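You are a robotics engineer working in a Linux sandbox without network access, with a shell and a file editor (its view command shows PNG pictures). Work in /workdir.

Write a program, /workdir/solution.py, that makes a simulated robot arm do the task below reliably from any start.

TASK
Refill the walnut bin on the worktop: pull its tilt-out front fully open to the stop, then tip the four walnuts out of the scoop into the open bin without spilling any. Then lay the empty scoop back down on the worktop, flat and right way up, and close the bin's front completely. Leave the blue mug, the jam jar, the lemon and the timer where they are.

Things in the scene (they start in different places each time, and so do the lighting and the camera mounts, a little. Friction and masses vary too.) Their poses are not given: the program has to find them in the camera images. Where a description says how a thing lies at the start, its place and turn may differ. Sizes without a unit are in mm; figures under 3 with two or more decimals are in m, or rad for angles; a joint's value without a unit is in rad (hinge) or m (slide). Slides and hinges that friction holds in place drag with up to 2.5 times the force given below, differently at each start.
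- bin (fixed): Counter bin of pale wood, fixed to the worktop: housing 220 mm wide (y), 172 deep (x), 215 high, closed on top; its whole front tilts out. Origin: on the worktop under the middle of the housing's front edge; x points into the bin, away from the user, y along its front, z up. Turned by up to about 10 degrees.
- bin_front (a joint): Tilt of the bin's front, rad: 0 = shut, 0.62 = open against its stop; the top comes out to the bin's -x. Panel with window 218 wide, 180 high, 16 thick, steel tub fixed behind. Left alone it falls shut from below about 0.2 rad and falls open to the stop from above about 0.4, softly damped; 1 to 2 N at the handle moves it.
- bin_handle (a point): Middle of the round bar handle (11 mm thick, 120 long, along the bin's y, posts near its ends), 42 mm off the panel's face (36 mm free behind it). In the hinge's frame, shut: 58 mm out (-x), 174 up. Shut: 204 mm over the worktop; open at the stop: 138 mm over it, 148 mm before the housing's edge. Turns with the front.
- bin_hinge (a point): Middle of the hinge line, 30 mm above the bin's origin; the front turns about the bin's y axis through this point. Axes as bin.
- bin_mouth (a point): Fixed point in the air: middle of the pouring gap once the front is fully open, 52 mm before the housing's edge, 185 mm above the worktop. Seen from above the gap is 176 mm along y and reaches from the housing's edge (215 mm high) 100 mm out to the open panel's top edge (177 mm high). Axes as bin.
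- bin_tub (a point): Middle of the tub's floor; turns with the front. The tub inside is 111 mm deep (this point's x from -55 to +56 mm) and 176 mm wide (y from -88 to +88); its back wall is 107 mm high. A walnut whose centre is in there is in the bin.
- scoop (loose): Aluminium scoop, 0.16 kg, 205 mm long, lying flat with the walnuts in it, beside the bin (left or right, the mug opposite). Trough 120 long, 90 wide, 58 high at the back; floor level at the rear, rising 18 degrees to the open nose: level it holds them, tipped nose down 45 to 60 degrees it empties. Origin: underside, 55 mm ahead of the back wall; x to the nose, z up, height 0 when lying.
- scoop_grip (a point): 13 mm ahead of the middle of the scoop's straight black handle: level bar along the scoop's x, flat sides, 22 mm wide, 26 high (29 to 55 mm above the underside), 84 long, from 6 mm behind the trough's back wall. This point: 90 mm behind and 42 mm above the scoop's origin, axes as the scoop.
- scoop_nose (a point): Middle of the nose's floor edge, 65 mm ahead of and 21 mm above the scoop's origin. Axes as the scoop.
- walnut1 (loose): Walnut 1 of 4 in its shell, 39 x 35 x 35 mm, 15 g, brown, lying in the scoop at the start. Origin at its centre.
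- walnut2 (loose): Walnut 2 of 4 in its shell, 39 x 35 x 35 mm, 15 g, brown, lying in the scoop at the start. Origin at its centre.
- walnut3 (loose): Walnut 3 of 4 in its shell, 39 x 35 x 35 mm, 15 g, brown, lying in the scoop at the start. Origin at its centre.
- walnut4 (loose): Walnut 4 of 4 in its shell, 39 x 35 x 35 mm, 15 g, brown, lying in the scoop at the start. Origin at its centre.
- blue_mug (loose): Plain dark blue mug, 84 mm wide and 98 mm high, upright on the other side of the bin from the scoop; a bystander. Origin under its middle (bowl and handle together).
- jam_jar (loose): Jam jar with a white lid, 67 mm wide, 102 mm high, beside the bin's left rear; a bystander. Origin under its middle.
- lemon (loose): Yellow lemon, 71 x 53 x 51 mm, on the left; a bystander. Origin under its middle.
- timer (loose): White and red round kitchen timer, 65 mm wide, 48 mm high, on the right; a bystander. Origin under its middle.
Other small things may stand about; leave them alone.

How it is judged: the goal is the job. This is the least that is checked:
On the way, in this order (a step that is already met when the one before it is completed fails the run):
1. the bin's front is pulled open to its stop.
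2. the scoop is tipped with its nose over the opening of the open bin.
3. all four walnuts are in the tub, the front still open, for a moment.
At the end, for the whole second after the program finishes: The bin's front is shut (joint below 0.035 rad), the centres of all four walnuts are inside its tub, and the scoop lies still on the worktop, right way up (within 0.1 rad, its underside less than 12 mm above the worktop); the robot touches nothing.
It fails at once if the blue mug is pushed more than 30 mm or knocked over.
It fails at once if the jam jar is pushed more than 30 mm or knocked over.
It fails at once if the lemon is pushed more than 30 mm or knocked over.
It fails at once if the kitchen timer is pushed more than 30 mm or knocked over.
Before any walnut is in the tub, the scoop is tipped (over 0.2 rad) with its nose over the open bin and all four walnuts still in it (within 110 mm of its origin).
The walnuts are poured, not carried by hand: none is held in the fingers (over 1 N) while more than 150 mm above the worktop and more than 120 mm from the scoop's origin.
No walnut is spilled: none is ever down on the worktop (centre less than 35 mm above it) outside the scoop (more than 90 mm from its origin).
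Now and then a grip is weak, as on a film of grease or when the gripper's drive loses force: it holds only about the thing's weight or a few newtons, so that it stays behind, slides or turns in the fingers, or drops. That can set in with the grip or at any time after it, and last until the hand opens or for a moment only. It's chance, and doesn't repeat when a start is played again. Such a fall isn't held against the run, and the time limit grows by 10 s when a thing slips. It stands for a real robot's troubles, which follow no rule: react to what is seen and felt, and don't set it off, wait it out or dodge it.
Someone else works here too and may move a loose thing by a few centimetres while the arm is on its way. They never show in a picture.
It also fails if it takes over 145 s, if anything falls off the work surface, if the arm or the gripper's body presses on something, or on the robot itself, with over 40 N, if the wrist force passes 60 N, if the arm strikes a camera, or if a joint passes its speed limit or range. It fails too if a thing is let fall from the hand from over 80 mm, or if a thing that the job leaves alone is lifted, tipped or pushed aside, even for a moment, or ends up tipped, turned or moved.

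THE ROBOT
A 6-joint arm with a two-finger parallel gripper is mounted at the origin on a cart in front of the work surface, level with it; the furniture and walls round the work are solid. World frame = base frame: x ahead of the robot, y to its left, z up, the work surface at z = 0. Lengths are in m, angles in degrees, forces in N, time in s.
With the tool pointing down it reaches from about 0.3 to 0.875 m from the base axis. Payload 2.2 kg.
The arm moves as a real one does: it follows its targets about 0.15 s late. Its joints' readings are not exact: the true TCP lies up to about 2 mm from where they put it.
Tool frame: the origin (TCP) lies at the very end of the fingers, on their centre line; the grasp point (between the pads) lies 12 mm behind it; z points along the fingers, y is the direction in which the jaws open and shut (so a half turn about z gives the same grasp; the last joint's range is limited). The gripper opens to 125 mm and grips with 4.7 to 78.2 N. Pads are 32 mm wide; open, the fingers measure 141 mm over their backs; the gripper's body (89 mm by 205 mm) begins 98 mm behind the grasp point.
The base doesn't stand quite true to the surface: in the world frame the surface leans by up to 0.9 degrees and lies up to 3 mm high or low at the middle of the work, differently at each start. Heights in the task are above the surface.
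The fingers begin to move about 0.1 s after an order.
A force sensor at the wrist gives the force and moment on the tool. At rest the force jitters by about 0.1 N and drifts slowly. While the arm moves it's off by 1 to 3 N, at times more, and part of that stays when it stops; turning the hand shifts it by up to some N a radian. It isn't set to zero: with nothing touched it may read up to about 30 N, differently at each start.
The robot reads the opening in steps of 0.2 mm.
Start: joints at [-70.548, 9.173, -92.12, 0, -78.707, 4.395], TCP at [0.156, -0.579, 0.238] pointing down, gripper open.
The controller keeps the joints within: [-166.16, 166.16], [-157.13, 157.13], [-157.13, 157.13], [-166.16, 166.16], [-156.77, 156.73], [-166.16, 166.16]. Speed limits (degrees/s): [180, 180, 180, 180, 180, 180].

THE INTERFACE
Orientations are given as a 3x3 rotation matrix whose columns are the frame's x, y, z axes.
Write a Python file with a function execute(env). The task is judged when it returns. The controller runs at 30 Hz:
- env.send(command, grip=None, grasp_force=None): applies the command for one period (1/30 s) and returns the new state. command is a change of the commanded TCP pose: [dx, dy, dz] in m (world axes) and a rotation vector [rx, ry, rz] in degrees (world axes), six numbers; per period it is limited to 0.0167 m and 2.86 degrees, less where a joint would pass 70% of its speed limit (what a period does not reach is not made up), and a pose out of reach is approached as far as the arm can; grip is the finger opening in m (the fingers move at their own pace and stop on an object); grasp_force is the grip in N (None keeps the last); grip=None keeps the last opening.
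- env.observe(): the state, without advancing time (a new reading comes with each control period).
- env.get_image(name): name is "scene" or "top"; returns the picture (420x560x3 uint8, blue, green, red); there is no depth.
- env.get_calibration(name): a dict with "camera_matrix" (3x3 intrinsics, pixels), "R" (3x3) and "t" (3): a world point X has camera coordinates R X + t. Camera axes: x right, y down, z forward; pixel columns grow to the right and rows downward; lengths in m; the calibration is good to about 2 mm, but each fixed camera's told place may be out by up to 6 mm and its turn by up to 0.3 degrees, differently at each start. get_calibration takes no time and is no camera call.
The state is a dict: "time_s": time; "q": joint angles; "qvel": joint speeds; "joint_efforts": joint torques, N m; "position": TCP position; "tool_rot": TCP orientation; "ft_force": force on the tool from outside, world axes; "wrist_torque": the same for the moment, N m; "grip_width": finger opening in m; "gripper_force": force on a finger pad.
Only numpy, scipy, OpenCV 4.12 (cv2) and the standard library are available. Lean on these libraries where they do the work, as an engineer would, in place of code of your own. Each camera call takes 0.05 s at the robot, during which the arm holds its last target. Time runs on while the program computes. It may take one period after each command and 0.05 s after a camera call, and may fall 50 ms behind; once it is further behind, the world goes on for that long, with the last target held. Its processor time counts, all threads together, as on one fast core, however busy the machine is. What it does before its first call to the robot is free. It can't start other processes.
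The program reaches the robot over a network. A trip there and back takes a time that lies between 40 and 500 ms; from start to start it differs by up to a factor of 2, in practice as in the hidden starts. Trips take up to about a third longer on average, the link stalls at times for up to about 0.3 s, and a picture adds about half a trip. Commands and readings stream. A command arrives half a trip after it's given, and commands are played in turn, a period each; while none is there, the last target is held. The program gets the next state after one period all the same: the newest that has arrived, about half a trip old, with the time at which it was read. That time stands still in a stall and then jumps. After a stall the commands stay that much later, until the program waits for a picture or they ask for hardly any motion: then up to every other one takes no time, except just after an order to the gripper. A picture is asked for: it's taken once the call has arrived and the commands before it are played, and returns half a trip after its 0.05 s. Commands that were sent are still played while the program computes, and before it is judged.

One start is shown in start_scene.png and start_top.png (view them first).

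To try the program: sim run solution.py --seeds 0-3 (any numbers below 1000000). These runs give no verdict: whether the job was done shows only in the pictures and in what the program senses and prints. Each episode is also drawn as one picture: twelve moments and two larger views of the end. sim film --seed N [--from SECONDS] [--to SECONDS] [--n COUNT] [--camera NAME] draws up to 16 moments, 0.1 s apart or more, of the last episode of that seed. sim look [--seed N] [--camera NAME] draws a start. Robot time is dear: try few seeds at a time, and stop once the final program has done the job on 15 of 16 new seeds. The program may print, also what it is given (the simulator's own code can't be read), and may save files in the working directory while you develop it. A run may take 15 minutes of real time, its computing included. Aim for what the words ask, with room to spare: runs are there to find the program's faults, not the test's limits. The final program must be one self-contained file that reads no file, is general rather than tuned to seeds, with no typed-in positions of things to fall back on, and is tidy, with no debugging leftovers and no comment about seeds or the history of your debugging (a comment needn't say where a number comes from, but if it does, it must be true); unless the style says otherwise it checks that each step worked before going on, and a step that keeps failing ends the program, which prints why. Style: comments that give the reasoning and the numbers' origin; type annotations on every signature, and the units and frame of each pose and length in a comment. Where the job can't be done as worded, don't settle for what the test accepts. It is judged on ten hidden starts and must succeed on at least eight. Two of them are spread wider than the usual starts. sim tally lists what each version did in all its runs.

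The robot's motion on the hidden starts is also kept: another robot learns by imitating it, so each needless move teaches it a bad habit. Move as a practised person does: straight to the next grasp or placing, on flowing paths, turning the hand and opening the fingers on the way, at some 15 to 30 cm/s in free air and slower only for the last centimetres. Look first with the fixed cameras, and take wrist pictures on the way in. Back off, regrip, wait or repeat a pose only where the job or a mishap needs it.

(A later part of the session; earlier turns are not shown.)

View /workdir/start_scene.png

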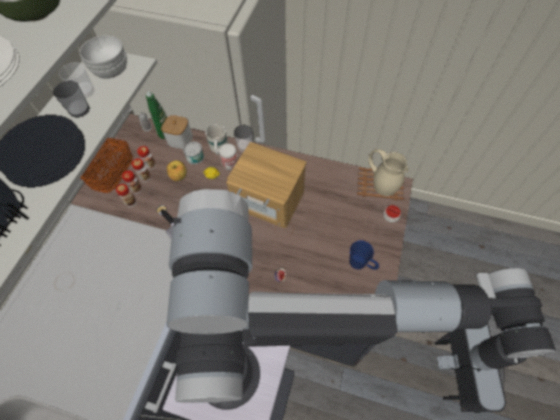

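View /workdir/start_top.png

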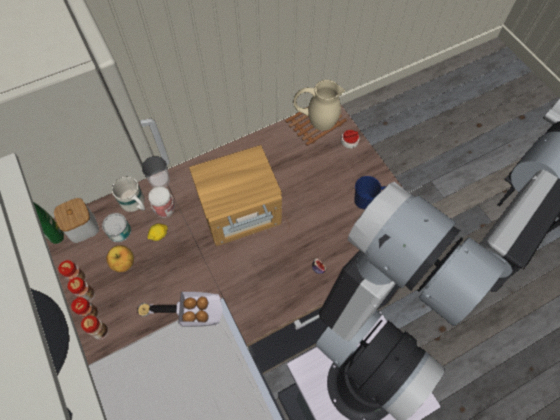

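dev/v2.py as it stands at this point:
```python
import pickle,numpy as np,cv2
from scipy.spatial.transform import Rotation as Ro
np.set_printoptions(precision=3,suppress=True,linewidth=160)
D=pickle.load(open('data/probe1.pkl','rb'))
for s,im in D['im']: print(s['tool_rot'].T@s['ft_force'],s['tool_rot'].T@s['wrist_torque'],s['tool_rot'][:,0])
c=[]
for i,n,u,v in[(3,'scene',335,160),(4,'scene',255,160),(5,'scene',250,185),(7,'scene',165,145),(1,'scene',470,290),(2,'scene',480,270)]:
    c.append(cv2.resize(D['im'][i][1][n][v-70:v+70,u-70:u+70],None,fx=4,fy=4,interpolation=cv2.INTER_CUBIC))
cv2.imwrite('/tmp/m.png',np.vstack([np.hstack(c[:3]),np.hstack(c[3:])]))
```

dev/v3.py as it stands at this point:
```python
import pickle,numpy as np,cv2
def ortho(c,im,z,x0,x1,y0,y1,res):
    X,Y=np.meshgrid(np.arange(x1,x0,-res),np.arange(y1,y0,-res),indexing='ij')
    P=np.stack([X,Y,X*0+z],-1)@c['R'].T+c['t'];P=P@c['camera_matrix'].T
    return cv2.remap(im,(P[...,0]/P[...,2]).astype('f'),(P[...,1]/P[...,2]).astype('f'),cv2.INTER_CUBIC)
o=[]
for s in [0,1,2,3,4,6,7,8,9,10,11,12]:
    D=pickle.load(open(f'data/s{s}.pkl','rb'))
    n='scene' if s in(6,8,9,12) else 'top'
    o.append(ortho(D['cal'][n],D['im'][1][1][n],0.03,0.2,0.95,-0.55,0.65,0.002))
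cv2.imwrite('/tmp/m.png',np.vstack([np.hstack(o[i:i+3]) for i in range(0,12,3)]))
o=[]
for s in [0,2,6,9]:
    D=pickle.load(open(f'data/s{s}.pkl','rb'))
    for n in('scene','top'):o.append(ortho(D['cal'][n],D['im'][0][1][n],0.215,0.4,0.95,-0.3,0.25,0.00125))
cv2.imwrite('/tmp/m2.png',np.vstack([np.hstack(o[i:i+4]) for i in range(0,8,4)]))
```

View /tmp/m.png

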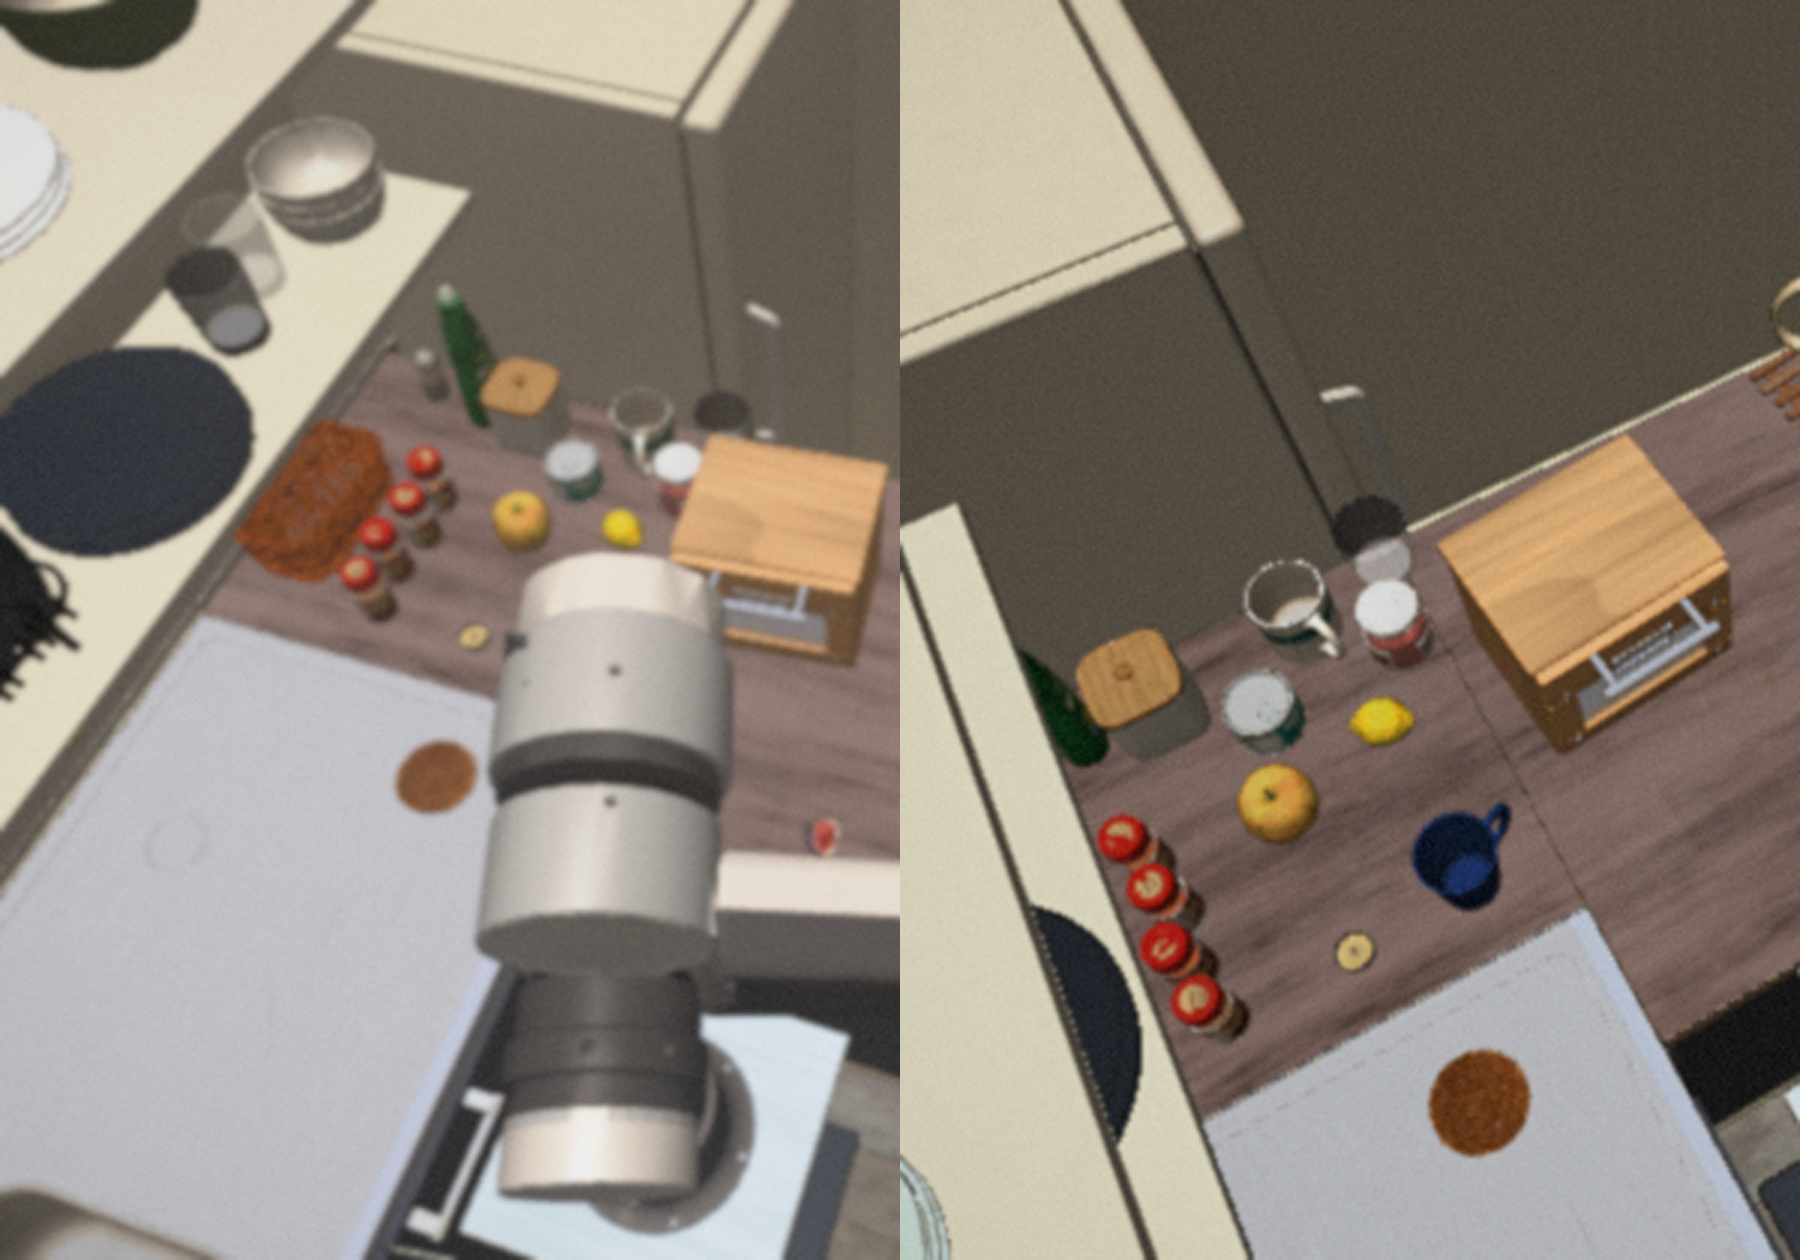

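```bash
cd /workdir; cat > dev/tri.py <<'E'
import cv2,pickle,numpy as np
np.set_printoptions(precision=3,suppress=True)
D=pickle.load(open('data/s8.pkl','rb'))
P=[D['cal'][n]['camera_matrix']@np.c_[D['cal'][n]['R'],D['cal'][n]['t']] for n in('scene','top')]
for nm,a,b in[('shelf corner',(470,191),(957,504)),('fridge corner',(716,128),(1243,229)),('fridge handle',(775,320),(1358,392)),('coaster',(436,776),(1479,1102)),('spice',(360,572),(1197,998)),('apple',(521,520),(1277,802)),('glass top',(722,412),(1368,525)),('jar top',(677,462),(1387,608)),('slice',(473,636),(1354,951)),('bin rr',(886,463),(1626,437)),('can',(573,460),(1259,703))]:
    X=cv2.triangulatePoints(P[0],P[1],(np.array(a)+.5)/3-.5,(np.array(b)-[900,0]+.5)/3-.5);print(nm,(X[:3]/X[3]).ravel())
E
python3 dev/tri.py
```

```text
shelf corner [0.899 0.565 0.368]
fridge corner [0.931 0.239 0.507]
fridge handle [0.965 0.196 0.199]
coaster [0.291 0.411 0.   ]
spice [0.487 0.592 0.09 ]
apple [0.654 0.46  0.04 ]
glass top [0.879 0.249 0.091]
jar top [0.771 0.272 0.098]
slice [0.484 0.457 0.006]
bin rr [ 0.762 -0.019  0.214]
can [0.767 0.435 0.044]
```

```bash
cd /workdir; cat > dev/part1.py <<'E'
"""Refill a tilt-out bin with the walnuts from a scoop.

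Steps: find the bin and the scoop with the two fixed cameras, pull the front open by its bar,
take the scoop by its handle, pour, lay the scoop back down, and guide the front shut.

Conventions: lengths are in m, angles in rad, forces in N and times in s unless a name or comment
says otherwise. "World" is the robot's base frame (x ahead, y left, z up, worktop at z = 0).
  * A *pose* is the array [x, y, z, yaw, pitch]: a place in the world and the rotation
    Rz(yaw) Ry(pitch). Positive pitch takes the frame's x axis down. Yaw is never wrapped along a
    path, so it also says which way round the hand turns.
  * The *hand frame* has its origin at the TCP, y along the jaws' travel and z up the fingers
    toward the wrist. Pitch 0 is thus the tool pointing straight down.
  * The bin's and the scoop's frames are those of the task description.
"""
from __future__ import annotations

import itertools
from dataclasses import dataclass
from typing import Any, Callable, Iterable, Sequence

import cv2
import numpy as np
from scipy.ndimage import convolve1d
from scipy.optimize import minimize
from scipy.spatial.transform import Rotation

Array = np.ndarray
State = dict[str, Any]

# Worker threads would all be charged to the robot's clock, and the images are small.
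cv2.setNumThreads(1)


class StepFailed(Exception):
    """A step did not work and cannot be repaired; the message says why."""


# ------------------------------------------------------------------------------------ geometry

def rotation(pose: Array) -> Array:
    """Rotation matrices (..., 3, 3), frame to world, of poses (..., 5)."""
    cy, sy = np.cos(pose[..., 3]), np.sin(pose[..., 3])
    cp, sp = np.cos(pose[..., 4]), np.sin(pose[..., 4])
    entries = [cy * cp, -sy, cy * sp, sy * cp, cy, sy * sp, -sp, 0 * cy, cp]
    return np.stack(entries, -1).reshape(pose.shape[:-1] + (3, 3))


def to_world(pose: Array, points: Any) -> Array:
    """World places (..., n, 3) of points (n, 3) given in the frames of poses (..., 5)."""
    return np.atleast_2d(points) @ np.swapaxes(rotation(pose), -1, -2) + pose[..., None, :3]


def to_local(pose: Array, points: Array) -> Array:
    """World points (..., 3) expressed in the frame of one pose."""
    return (points - pose[:3]) @ rotation(pose)


def shifted(pose: Array, offset: Sequence[float], yaw: float = 0.0, pitch: float = 0.0) -> Array:
    """The pose moved by an offset given in its own frame, with angles added to its own."""
    return np.r_[to_world(pose, offset)[0], pose[3] + yaw, pose[4] + pitch]


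def raised(pose: Array, height: float) -> Array:
    """The pose moved up along the world's z."""
    return pose + [0, 0, height, 0, 0]


def wrap(angle: Any) -> Any:
    """The same direction as an angle in [-pi, pi)."""
    return (angle + np.pi) % (2 * np.pi) - np.pi


def grid(xs: Iterable[float], ys: Iterable[float], zs: Iterable[float]) -> Array:
    """All combinations as points (n, 3); two values on each axis give the corners of a box."""
    return np.array(list(itertools.product(xs, ys, zs)), float)


# ------------------------------------------------------------------------------------ the things
# Sizes are from the task description unless marked "seen", which means read off camera images.

HINGE_HEIGHT = 0.030                       # above the bin's origin
OPEN_TILT = 0.62                           # the front against its stop
BAR = (-0.058, 0.0, 0.174)                 # middle of the bar handle, front's frame
BAR_THICKNESS = 0.011
HOUSING = ((0.0, 0.172), (-0.110, 0.110), (0.0, 0.215))      # x, y, z ranges, bin frame
PANEL = ((-0.016, 0.0), (-0.109, 0.109), (0.0, 0.180))       # front's frame
BAR_BOX = ((-0.064, -0.016), (-0.060, 0.060), (0.168, 0.180))  # bar and posts, front's frame
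TUB = ((0.0, 0.115), (-0.090, 0.090), (0.0, 0.180))          # front's frame; z is generous

SCOOP_GRIP = np.array([-0.090, 0.0, 0.042])                  # scoop frame
SCOOP_NOSE = np.array([0.065, 0.0, 0.021])                   # scoop frame
SCOOP_HANDLE = grid((-0.145, -0.061), (-0.011, 0.011), (0.029, 0.055))
# Corners of the trough, scoop frame. How the sides narrow and fall toward the nose is seen.
SCOOP_TROUGH = np.vstack([grid([-0.055], (-0.045, 0.045), (0.0, 0.058)),
                          grid([0.0], (-0.045, 0.045), (0.0, 0.052)),
                          grid([0.055], (-0.040, 0.040), (0.019, 0.036)),
                          grid([0.065], (-0.022, 0.022), [0.021])])


def front_pose(bin_pose: Array, tilt: float) -> Array:
    """World pose of the front's frame: at the hinge, with the bin's axes when shut."""
    return shifted(bin_pose, (0, 0, HINGE_HEIGHT), pitch=-tilt)


# ------------------------------------------------------------------------------------ the arm
# Link lengths from a least-squares fit of reported TCP poses to reported joint angles.
SHOULDER_HEIGHT, UPPER_ARM, FOREARM, TOOL_LENGTH = 0.3396, 0.4041, 0.5444, 0.3934
ARM_OFFSET = 0.0159        # the forearm's plane lies this far left of the base axis
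WRIST_OFFSET = -0.0618     # the tool's axis lies this far beside the forearm, along joint 5
JOINT_AXES = np.array([[0, 0, 1], [0, 1, 0], [0, -1, 0], [0, 0, 1], [0, -1, 0], [0, 0, 1]], float)
JOINT_STEPS = np.array([[0, 0, 0], [0, ARM_OFFSET, SHOULDER_HEIGHT], [0, 0, UPPER_ARM],
                        [0, 0, FOREARM], [0, WRIST_OFFSET, 0], [0, 0, TOOL_LENGTH]])
JOINT_LIMITS = np.radians([166.16, 157.13, 157.13, 166.16, 156.73, 166.16])
START_JOINTS = np.radians([-70.548, 9.173, -92.12, 0, -78.707, 4.395])
HAND_TO_TOOL = np.diag([1.0, -1.0, -1.0])      # the interface's tool frame has z along the fingers
HAND_TO_FLANGE = np.diag([-1.0, 1.0, -1.0])    # the last link's frame is that, half turned
PAD_CENTRE = 0.012                             # the grasp point, up the fingers from the TCP

# Outline of the arm as capsules (link, one end, other end, radius) in the links' frames; seen.
ARM_CAPSULES = [(0, (0, 0, 0.0), (0, 0, 0.30), 0.085),
                (1, (0, -0.07, 0), (0, 0.13, 0), 0.085),
                (1, (0, 0.13, 0), (0, 0.13, UPPER_ARM), 0.060),
                (2, (0, -0.02, 0), (0, 0.15, 0), 0.078),
                (2, (0, 0, 0), (0, 0, FOREARM - 0.08), 0.052),
                (3, (0, -0.07, 0), (0, 0.04, 0), 0.055),
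                (4, (0, 0, 0), (0, 0, TOOL_LENGTH - 0.21), 0.038)]
# x, y, z ranges in the hand frame. The body's height and the bracket on its side are seen.
HAND_BODY = ((-0.045, 0.045), (-0.103, 0.103), (0.110, 0.215))
HAND_BRACKET = ((-0.075, -0.030), (-0.018, 0.018), (0.110, 0.145))
FINGER_HALF_WIDTH, FINGER_THICKNESS = 0.016, 0.008


def link_frames(joints: Array) -> list[tuple[Array, Array]]:
    """World origin (..., 3) and rotation (..., 3, 3) of each link, for joint angles (..., 6)."""
    origin, turn, frames = np.zeros(joints.shape[:-1] + (3,)), np.eye(3), []
    for i in range(6):
        origin = origin + turn @ JOINT_STEPS[i]
        turn = turn @ Rotation.from_rotvec(joints[..., i, None] * JOINT_AXES[i]).as_matrix()
        frames.append((origin, turn))
    return frames


def hand_pose(joints: Array) -> Array:
    """World pose of the hand for one set of joint angles (yaw within a half turn of the arm)."""
    origin, turn = link_frames(joints)[-1]
    turn = turn @ HAND_TO_FLANGE
    yaw, nominal = np.arctan2(-turn[0, 1], turn[1, 1]), joints[0] - joints[5]
    return np.r_[origin, nominal + wrap(yaw - nominal), np.arctan2(-turn[2, 0], turn[2, 2])]


def solve_joints(poses: Array) -> Array:
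    """Joint angles (n, 6), elbow up, for hand poses (n, 5); a straight elbow if out of reach.

    The wrist offset rules out a closed form, but it is small: guess the direction of joint 5,
    solve as for a spherical wrist, and repeat. Joint 6 is unwound to agree with the pose's yaw.
    """
    flange = rotation(poses) @ HAND_TO_FLANGE
    wrist = poses[:, :3] - TOOL_LENGTH * flange[:, :, 2]
    azimuth = np.arctan2(wrist[:, 1], wrist[:, 0])
    axis5 = np.c_[-np.sin(azimuth), np.cos(azimuth), 0 * azimuth]
    for _ in range(4):
        x, y, z = (wrist - WRIST_OFFSET * axis5 - [0, 0, SHOULDER_HEIGHT]).T
        out = np.sqrt(np.maximum(x * x + y * y - ARM_OFFSET ** 2, 1e-6))
        q1 = np.arctan2(y, x) - np.arctan2(ARM_OFFSET, out)
        cosine = (out ** 2 + z ** 2 - UPPER_ARM ** 2 - FOREARM ** 2) / (2 * UPPER_ARM * FOREARM)
        bend = np.arccos(np.clip(cosine, -1, 1))
        q2 = np.arctan2(out, z) - np.arctan2(FOREARM * np.sin(bend),
                                             UPPER_ARM + FOREARM * np.cos(bend))
        forearm = rotation(np.c_[np.zeros((len(poses), 3)), q1, q2 + bend])
        rest = np.swapaxes(forearm, 1, 2) @ flange
        q4 = np.arctan2(rest[:, 1, 2], rest[:, 0, 2])
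        axis5 = forearm[:, :, 1] * np.cos(q4)[:, None] - forearm[:, :, 0] * np.sin(q4)[:, None]
    q5 = -np.arccos(np.clip(rest[:, 2, 2], -1, 1))
    nominal = q1 - poses[:, 3]
    q6 = nominal + wrap(np.arctan2(rest[:, 2, 1], -rest[:, 2, 0]) - nominal)
    return np.c_[q1, q2, -bend, q4, q5, q6]


def finger_boxes(opening: float) -> list[tuple]:
    """x, y, z ranges of the two fingers in the hand frame, for a given opening."""
    return [((-FINGER_HALF_WIDTH, FINGER_HALF_WIDTH), (y, y + FINGER_THICKNESS), (0.0, 0.110))
            for y in (opening / 2, -opening / 2 - FINGER_THICKNESS)]


# ------------------------------------------------------------------------------------ seeing

WORK_AREA = ((0.20, 0.92), (-0.52, 0.56))    # world x and y ranges searched: the arm's reach


class Camera:
    """A fixed pinhole camera."""

    def __init__(self, name: str, calibration: dict[str, Any]) -> None:
        self.name = name
        self.matrix = np.asarray(calibration["camera_matrix"], float)
        self.turn = np.asarray(calibration["R"], float)
        self.place = -self.turn.T @ np.asarray(calibration["t"], float)    # world

    def project(self, points: Array) -> Array:
        """Pixels (..., 2) of world points (..., 3)."""
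        rays = (points - self.place) @ (self.matrix @ self.turn).T
        return rays[..., :2] / rays[..., 2:]

    def pixels_per_metre(self, point: Array) -> float:
        """Image scale at the distance of a world point."""
        return self.matrix[0, 0] / max((point - self.place) @ self.turn[2], 0.1)

    def plan_view(self, image: Array, height: float, cell: float) -> Array:
        """WORK_AREA at a height, as from above: columns along world x, rows along y, `cell` apart."""
        (x0, x1), (y0, y1) = WORK_AREA
        plane = np.c_[[cell, 0, 0], [0, cell, 0], np.array([x0, y0, height]) - self.place]
        size = round((x1 - x0) / cell), round((y1 - y0) / cell)
        return cv2.warpPerspective(image, self.matrix @ self.turn @ plane, size,
                                   flags=cv2.INTER_LINEAR | cv2.WARP_INVERSE_MAP)


def fill_hull(mask: Array, pixels: Array, value: float = 1) -> None:
    """Paint the convex hull of pixels (n, 2) into a mask."""
    hull = cv2.convexHull(np.round(pixels * 16).astype(np.int32))
    cv2.fillConvexPoly(mask, hull, value, shift=4)


def sample(image: Array, pixels: Array) -> Array:
    """Interpolated values of a float image at pixels (n, 2); zero outside it."""
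    return cv2.remap(image, pixels[None].astype(np.float32), None, cv2.INTER_LINEAR)[0]


def ramp(values: Array, low: float, high: float) -> Array:
    """0 at `low`, 1 at `high`, and clipped beyond: a soft threshold."""
    return np.clip((values - low) / (high - low), 0, 1)


def hidden_by_arm(camera: Camera, joints: Array, opening: float) -> Array:
    """Mask (420, 560) of the pixels that the arm covers, with 2 px to spare."""
    mask = np.zeros((420, 560), np.uint8)
    frames = link_frames(joints)
    ring = np.array([[np.cos(a), np.sin(a)] for a in np.arange(12) * np.pi / 6])
    for link, *ends, radius in ARM_CAPSULES:
        origin, turn = frames[link]
        points = [origin + turn @ end for end in ends]
        fill_hull(mask, np.vstack([camera.project(p) + ring * radius * camera.pixels_per_metre(p)
                                   for p in points]))
    hand = hand_pose(joints)
    for box in [HAND_BODY, HAND_BRACKET, *finger_boxes(opening)]:
        fill_hull(mask, camera.project(to_world(hand, grid(*box))))
    return cv2.dilate(mask, np.ones((5, 5), np.uint8))


class View:
    """One picture, sorted into soft (0 to 1) maps of the materials that matter.

    Colours are taken relative to the worktop's own in the same picture, which cancels the
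    brightness and tint of the light. The thresholds lie between the values seen for each material.
    """

    def __init__(self, camera: Camera, image: Array, joints: Array, opening: float) -> None:
        self.camera = camera
        self.visible = 1 - hidden_by_arm(camera, joints, opening).astype(np.float32)
        # The worktop is the commonest thing in the middle of the work area.
        spots = camera.project(grid(np.linspace(0.3, 0.8, 26), np.linspace(-0.35, 0.35, 36), [0]))
        colour = cv2.GaussianBlur(image.astype(np.float32), (0, 0), 0.6) + 4
        worktop = np.median(sample(colour, spots)[sample(self.visible, spots) > 0.99], axis=0)
        blue, green, red = cv2.split(cv2.log(colour / worktop.astype(np.float32)))
        self.light = (blue + green + red) / 3      # log brightness over the worktop's
        self.warmth = red - blue                   # log red-to-blue ratio over the worktop's
        self.black = ramp(self.light, -0.25, -0.75)
        self.metal = ramp(self.warmth, -0.08, -0.28) * (1 - self.black)
        self.nut = ramp(self.warmth, 0.15, 0.50)
        self.pale_wood = ramp(red, 0.10, 0.55) * ramp(self.warmth, 0.0, 0.25)

    def hide_bin(self, bin_pose: Array, tilt: float) -> None:
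        """Mark what the bin covers as not visible, so that it isn't mistaken for the scoop."""
        front = front_pose(bin_pose, tilt)
        for pose, box in ((bin_pose, HOUSING), (front, PANEL), (front, BAR_BOX), (front, TUB)):
            fill_hull(self.visible, self.camera.project(to_world(pose, grid(*box))), 0)


def level_pose(place: Sequence[float]) -> Array:
    """World pose of a thing standing on the worktop at (x, y, yaw)."""
    return np.array([place[0], place[1], 0.0, place[2], 0.0])


def refine(score: Callable[[Array], float], pose: Array) -> tuple[Array, float]:
    """The level world pose near `pose` with the highest score, and that score."""
    scale = np.array([0.008, 0.008, 0.08])      # first steps: about one cell of the coarse search
    start = pose[[0, 1, 3]]
    best = minimize(lambda step: -score(level_pose(start + step * scale)), np.zeros(3),
                    method="Nelder-Mead",
                    options={"initial_simplex": np.vstack([np.zeros(3), np.eye(3)]) - 0.25,
                             "xatol": 0.04, "fatol": np.inf, "maxfev": 120})
    return level_pose(start + best.x * scale), -best.fun


def coarse_search(plan: Array, template: Array, cell: float, yaws: Array) -> tuple[Array, float]:
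    """Level world pose at which a square template, centred on its origin, best fits a plan view."""
    half = len(template) // 2
    padded = cv2.copyMakeBorder(plan, half, half, half, half, cv2.BORDER_CONSTANT)
    best, pose = -np.inf, np.zeros(5)
    for yaw in yaws:
        turn = cv2.getRotationMatrix2D((half, half), -np.degrees(yaw), 1)
        turned = cv2.warpAffine(template, turn, template.shape[:2])
        _, fit, _, (column, row) = cv2.minMaxLoc(cv2.matchTemplate(padded, turned, cv2.TM_CCORR))
        if fit > best:
            best = fit
            pose = level_pose((WORK_AREA[0][0] + column * cell, WORK_AREA[1][0] + row * cell, yaw))
    return pose, best


def template_axes(reach: float, cell: float) -> tuple[Array, Array]:
    """x and y, in the thing's own frame, of the cells of a square template."""
    steps = np.arange(-round(reach / cell), round(reach / cell) + 1) * cell
    return tuple(np.meshgrid(steps, steps))


def find_bin_in(view: View) -> tuple[Array, float]:
    """World pose of the shut bin from the outline of its lit top, and that outline's contrast."""
    cell, top = 0.008, HOUSING[2][1]
    near, far, side = PANEL[0][0], HOUSING[0][1], HOUSING[1][1]
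    x, y = template_axes(0.26, cell)
    outside = np.maximum(np.maximum(near - x, x - far), abs(y) - side)
    template = np.where(outside < 0, 1, np.where(outside < 0.03, -1, 0)).astype(np.float32)
    plan = view.camera.plan_view(view.pale_wood * view.visible, top, cell)
    pose, _ = coarse_search(plan, template, cell, np.radians(np.arange(-20, 21, 5)))

    def outline(grow: float) -> Array:
        """Points round the top, bin frame, `grow` outside its edge; the panel's is 5 mm lower."""
        along, across = np.linspace(0.01, far - 0.01, 20), np.linspace(-0.1, 0.1, 20)
        return np.vstack([grid(along, (-side - grow, side + grow), [top]),
                          grid([far + grow], across, [top]),
                          grid([near - grow], across, [HINGE_HEIGHT + PANEL[2][1]])])

    points = np.vstack([outline(-0.004), outline(0.004)])

    def contrast(pose: Array) -> float:
        inner, outer = np.split(sample(view.pale_wood, view.camera.project(to_world(pose, points))), 2)
        return float(np.mean(inner - outer))

    return refine(contrast, pose)


def find_bin(views: Sequence[View]) -> Array:
    """World pose of the shut bin, averaged over the cameras.

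    Each camera's calibration is out by some millimetres, the mean by less. Each camera is then
    moved to agree with that mean, so that later looks with only one of them gain from it too.
    """
    found = [(view, *find_bin_in(view)) for view in views]
    found = [(view, pose) for view, pose, contrast in found if contrast > 0.3]
    if not found:
        raise StepFailed("the bin is not to be seen")
    mean = np.mean([pose for _, pose in found], axis=0)
    if np.linalg.norm(found[0][1][:2] - mean[:2]) > 0.016:
        raise StepFailed("the cameras disagree about where the bin is")
    for view, pose in found:
        view.camera.place[:2] += mean[:2] - pose[:2]
    return mean


class ScoopFit:
    """Scores poses of the scoop by painting its handle and trough over one view."""
    ZOOM = 2           # the crop is enlarged so that the painted outline is finer than a pixel
    REACH = 0.19       # from the scoop's origin: the handle's end, plus room for the search

    def __init__(self, view: View, near: Array) -> None:
        self.camera = view.camera
        scale = self.camera.pixels_per_metre(near[:3])
        self.corner = self.camera.project(near[:3]) - self.REACH * scale
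        size = round(2 * self.REACH * scale * self.ZOOM)
        crop = np.c_[np.eye(2) / self.ZOOM, self.corner]
        self.visible, black, trough = (
            cv2.warpAffine(image, crop, (size, size), flags=cv2.INTER_LINEAR | cv2.WARP_INVERSE_MAP)
            for image in (view.visible, view.black, np.maximum(view.metal, view.nut)))
        # +1 where a pixel looks like the part, -1 where it doesn't, 0 where the arm is in the way.
        self.votes = [(2 * black - 1) * self.visible, (2 * trough - 1) * self.visible]

    def masks(self, pose: Array) -> list[Array]:
        """Pixels of the handle and of the trough for a world pose of the scoop."""
        masks = [np.zeros_like(self.visible) for _ in range(2)]
        handle, trough = ((self.camera.project(to_world(pose, part)) - self.corner) * self.ZOOM
                          for part in (SCOOP_HANDLE, SCOOP_TROUGH))
        fill_hull(masks[0], handle)
        fill_hull(masks[1], trough)
        fill_hull(masks[1], handle, 0)
        return masks

    def tally(self, pose: Array) -> Array:
        """Rows: votes, visible pixels, all pixels. Columns: handle, trough."""
        return np.array([[np.vdot(mask, votes), np.vdot(mask, self.visible), mask.sum()]
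                         for mask, votes in zip(self.masks(pose), self.votes)]).T

    def score(self, pose: Array) -> float:
        """Sum of the votes; the handle's count double, as it is small and is what gets gripped."""
        handle, trough = self.masks(pose)
        return float(2 * np.vdot(handle, self.votes[0]) + np.vdot(trough, self.votes[1]))


def find_scoop(views: Sequence[View], near: Array | None = None,
               radius: float = 0.08) -> Array | None:
    """World pose of the scoop lying level, or None if too little of it is to be seen.

    With `near` (a world pose), only places within `radius` of it are searched.
    """
    cell = 0.006
    x, y = template_axes(0.17, cell)
    handle = (x > -0.145) & (x < -0.061) & (abs(y) < 0.013)
    trough = (x > -0.055) & (x < 0.065) & (abs(y) < 0.045)
    beside = (x > -0.160) & (x < 0.085) & (abs(y) < 0.065) & ~handle & ~trough
    template = np.dstack([4.0 * handle - beside, trough - 0.7 * beside]).astype(np.float32)
    plan = sum(view.camera.plan_view(
        np.dstack([view.black - 0.3, np.maximum(view.metal, view.nut) - 0.3])
        * view.visible[..., None], 0.035, cell) for view in views)
    if near is not None:
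        rows, columns = np.indices(plan.shape[:2]) * cell
        away = np.hypot(WORK_AREA[0][0] + columns - near[0], WORK_AREA[1][0] + rows - near[1])
        plan[away > radius + 0.15] = 0
    pose, _ = coarse_search(plan, template, cell, np.radians(np.arange(0, 360, 10)))
    fits = [ScoopFit(view, pose) for view in views]
    pose, _ = refine(lambda pose: sum(fit.score(pose) for fit in fits), pose)
    tallies = np.array([fit.tally(pose) for fit in fits])
    agreement = tallies[:, 0].sum(0) / np.maximum(tallies[:, 1].sum(0), 1)
    seen = (tallies[:, 1] / tallies[:, 2]).max(0)
    print('scoop',pose.round(4),agreement.round(2),seen.round(2)) #DBG
    return pose if agreement.min() > 0.3 and seen.min() > 0.3 and seen.max() > 0.6 else None
E
cat > dev/t1.py <<'E'
import sys,time,pickle;sys.path.insert(0,'dev')
from part1 import *
np.set_printoptions(precision=4,suppress=True,linewidth=160)
D=pickle.load(open('data/probe1.pkl','rb'))
o=[]
for s,im in D['im']:
    q=np.radians(s['q']);h=hand_pose(q);print(np.degrees(solve_joints(h[None])[0]-q).round(2))
for i in(0,2,4,7):
    s,im=D['im'][i]
    for n in im:
        m=hidden_by_arm(Camera(n,D['cal'][n]),np.radians(s['q']),s['grip_width']);I=im[n].copy()
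        cv2.drawContours(I,cv2.findContours(m,cv2.RETR_LIST,cv2.CHAIN_APPROX_NONE)[0],-1,(0,255,0));o.append(I)
cv2.imwrite('/tmp/m.png',np.vstack([np.hstack(o[i:i+4]) for i in(0,4)]))
o=[]
for sd in [0,1,2,3,4,6,7,8,9,10,11,12]:
    D=pickle.load(open(f'data/s{sd}.pkl','rb'));cams={n:Camera(n,c) for n,c in D['cal'].items()}
    t=time.process_time()
    V=[[View(cams[n],im[n],np.radians(s['q']),s['grip_width']) for n in im] for s,im in D['im']]
    t1=time.process_time();r=[find_bin_in(v) for v in V[0]];t2=time.process_time()
    b=find_bin(V[0]);print('seed',sd,b,(r[0][0]-r[1][0])*1000,r[0][1],r[1][1])
    for vs in V:
        for v in vs:v.hide_bin(b,0)
    t3=time.process_time();p0=find_scoop(V[0]);t4=time.process_time();p=find_scoop(V[1]);print((t1-t)/4,t2-t1,t4-t3)
    if p is None: continue
    print('   rel',to_local(b,to_world(p,SCOOP_GRIP)[0]))
    for v in V[1]:
        f=ScoopFit(v,p);I=D['im'][1][1][v.camera.name]
        I=cv2.warpAffine(I,np.c_[np.eye(2)/2,f.corner],f.visible.shape,flags=cv2.INTER_CUBIC|cv2.WARP_INVERSE_MAP)
        for m in f.masks(p):cv2.drawContours(I,cv2.findContours(m.astype('u1'),cv2.RETR_LIST,cv2.CHAIN_APPROX_NONE)[0],-1,(0,255,0))
        o.append(cv2.resize(I,(300,300)))
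while len(o)%6:o.append(o[0]*0)
cv2.imwrite('/tmp/m2.png',np.vstack([np.hstack(o[i:i+6]) for i in range(0,len(o),6)]))
E
OMP_NUM_THREADS=1 OPENBLAS_NUM_THREADS=1 python3 dev/t1.py
```

View /tmp/m.png

View /tmp/m2.png

```text
[ 0.06  0.   -0.01 -0.09  0.    0.08]
[ 0.  0.  0. -0. -0.  0.]
[-8.21 -5.08 -3.19 16.35  4.3  -7.17]
[ 0. -0. -0. -0.  0.  0.]
[-0.    0.02  0.02  0.   -0.02 -0.  ]
[ -4.38  31.12  26.34   5.36 -24.64  -4.83]
[-0.01  0.14  0.12  0.01 -0.12 -0.01]
[-0.02 -0.02 -0.01  0.03  0.02 -0.02]
seed 0 [ 0.6289 -0.0127  0.     -0.1639  0.    ] [-6.3342  2.7604  0.     -2.6171  0.    ] 0.5239185094833374 0.7386333346366882
scoop [ 0.6927 -0.3481  0.      5.9679  0.    ] [ 0.91 -0.47] [1. 1.]
scoop [ 0.6864 -0.3521  0.      5.9325  0.    ] [ 0.9  -0.47] [1. 1.]
0.0180558965 0.027400432000000086 0.18978382699999996
seed 1 [ 0.5737 -0.0236  0.      0.14    0.    ] [ 7.6045 -6.9761  0.     -4.9349  0.    ] 0.5890932083129883 0.8075424432754517
scoop [ 0.7036 -0.5229  0.      4.9087  0.    ] [-1.    0.81] [1. 1.]
scoop [0.1911 0.3015 0.     1.8003 0.    ] [0.91 0.99] [1. 1.]
0.017133375000000006 0.02805385100000013 0.20085439700000007
   rel [-0.3255  0.2856  0.042 ]
seed 2 [ 0.5432 -0.1237  0.     -0.1339  0.    ] [-9.2819  6.374   0.     -1.3294  0.    ] 0.6305891275405884 0.7941209673881531
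scoop [ 0.6925 -0.5076  0.      4.7303  0.    ] [-0.6   0.74] [1. 1.]
scoop [ 0.6926 -0.5078  0.      4.7307  0.    ] [-0.62  0.72] [1. 1.]
0.014436206249999972 0.02354624400000027 0.21358850000000018
seed 3 [0.5736 0.0598 0.     0.0268 0.    ] [-1.6449  4.0372  0.     -2.3203  0.    ] 0.6354445815086365 0.8038367033004761
scoop [ 0.702  -0.5186  0.      4.7     0.    ] [-0.7   0.88] [1. 1.]
scoop [0.5118 0.2455 0.     1.0584 0.    ] [0.17 0.43] [1. 1.]
0.012439211999999977 0.027045879000000106 0.2095962400000002
seed 4 [ 0.6062  0.1014  0.     -0.1379  0.    ] [ 2.5721 -3.8429  0.      4.7435  0.    ] 0.5300798416137695 0.7402248382568359
scoop [ 0.6797 -0.5129  0.      4.7557  0.    ] [-0.47  0.89] [1. 1.]
scoop [0.0962 0.0698 0.     3.4878 0.    ] [0.71 0.73] [1.   0.47]
0.012248392500000094 0.02656819699999957 0.20448042200000005
   rel [-0.4211 -0.0595  0.042 ]
seed 6 [ 0.542   0.0336  0.     -0.0329  0.    ] [ 6.3217  8.1932  0.     -8.5973  0.    ] 0.5392231941223145 0.7447811365127563
scoop [ 0.7009 -0.5106  0.      4.6645  0.    ] [-0.81  0.92] [1. 1.]
scoop [ 0.4997 -0.2574  0.      6.0149  0.    ] [0.05 0.44] [1. 1.]
0.0077320287500000084 0.020760887999999866 0.1584080929999998
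seed 7 [ 0.5827  0.0558  0.     -0.0913  0.    ] [-3.8072 -0.2378  0.     -9.3193  0.    ] 0.5174795389175415 0.7461471557617188
scoop [0.5438 0.3179 0.     0.4183 0.    ] [0.35 0.65] [1. 1.]
scoop [0.1721 0.0285 0.     4.67   0.    ] [ 0.61 -0.21] [1. 1.]
0.010930105999999995 0.02424364499999987 0.19687861200000079
seed 8 [0.5809 0.0753 0.     0.0928 0.    ] [ 3.7222 -2.5908  0.     -0.2108  0.    ] 0.5897599458694458 0.8173503875732422
scoop [ 0.5243 -0.282   0.      1.3666  0.    ] [-0.22  0.11] [0.91 0.97]
scoop [ 0.5277 -0.2785  0.      1.3921  0.    ] [-0.08  0.04] [1. 1.]
0.007356595500000118 0.015162922000000023 0.12839890000000054
seed 9 [0.6081 0.0361 0.     0.0893 0.    ] [-9.1369  4.1199  0.     -0.2918  0.    ] 0.5185368657112122 0.7341408729553223
scoop [ 0.5203 -0.3868  0.      4.6459  0.    ] [0.04 0.38] [1.   0.89]
scoop [ 0.5248 -0.3776  0.      4.6637  0.    ] [0.13 0.39] [1. 1.]
0.007621648999999842 0.014096493000000265 0.15397044799999993
seed 10 [ 0.5886 -0.0912  0.     -0.1185  0.    ] [ 5.5533  1.712   0.     -6.5134  0.    ] 0.5536831021308899 0.762568473815918
scoop [ 0.6841 -0.51    0.      4.7511  0.    ] [-0.72  0.87] [1. 1.]
scoop [ 0.4562 -0.4989  0.      4.3759  0.    ] [-0.17  0.6 ] [1. 1.]
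0.01248000199999999 0.025676231999999466 0.201699348
seed 11 [ 0.5063  0.0827  0.     -0.1492  0.    ] [ 0.4553 -4.0462  0.     -3.2952  0.    ] 0.5837170481681824 0.8579150438308716
scoop [ 0.6771 -0.5145  0.      4.7227  0.    ] [-0.44  0.9 ] [1. 1.]
scoop [0.0832 0.1568 0.     3.1692 0.    ] [0.92 0.96] [1.   0.68]
0.011268469750000065 0.02539709199999951 0.18778942700000023
   rel [-0.3408  0.0262  0.042 ]
seed 12 [ 0.593  -0.0265  0.     -0.1008  0.    ] [ 1.2113 -4.3672  0.     -2.6102  0.    ] 0.40668243169784546 0.6051950454711914
scoop [0.7749 0.471  0.     0.7479 0.    ] [-0.61  0.2 ] [1. 1.]
scoop [ 0.641  -0.3476  0.      6.0647  0.    ] [ 0.93 -0.43] [1. 1.]
0.012292144749999956 0.027467184999999894 0.20815739400000055
```

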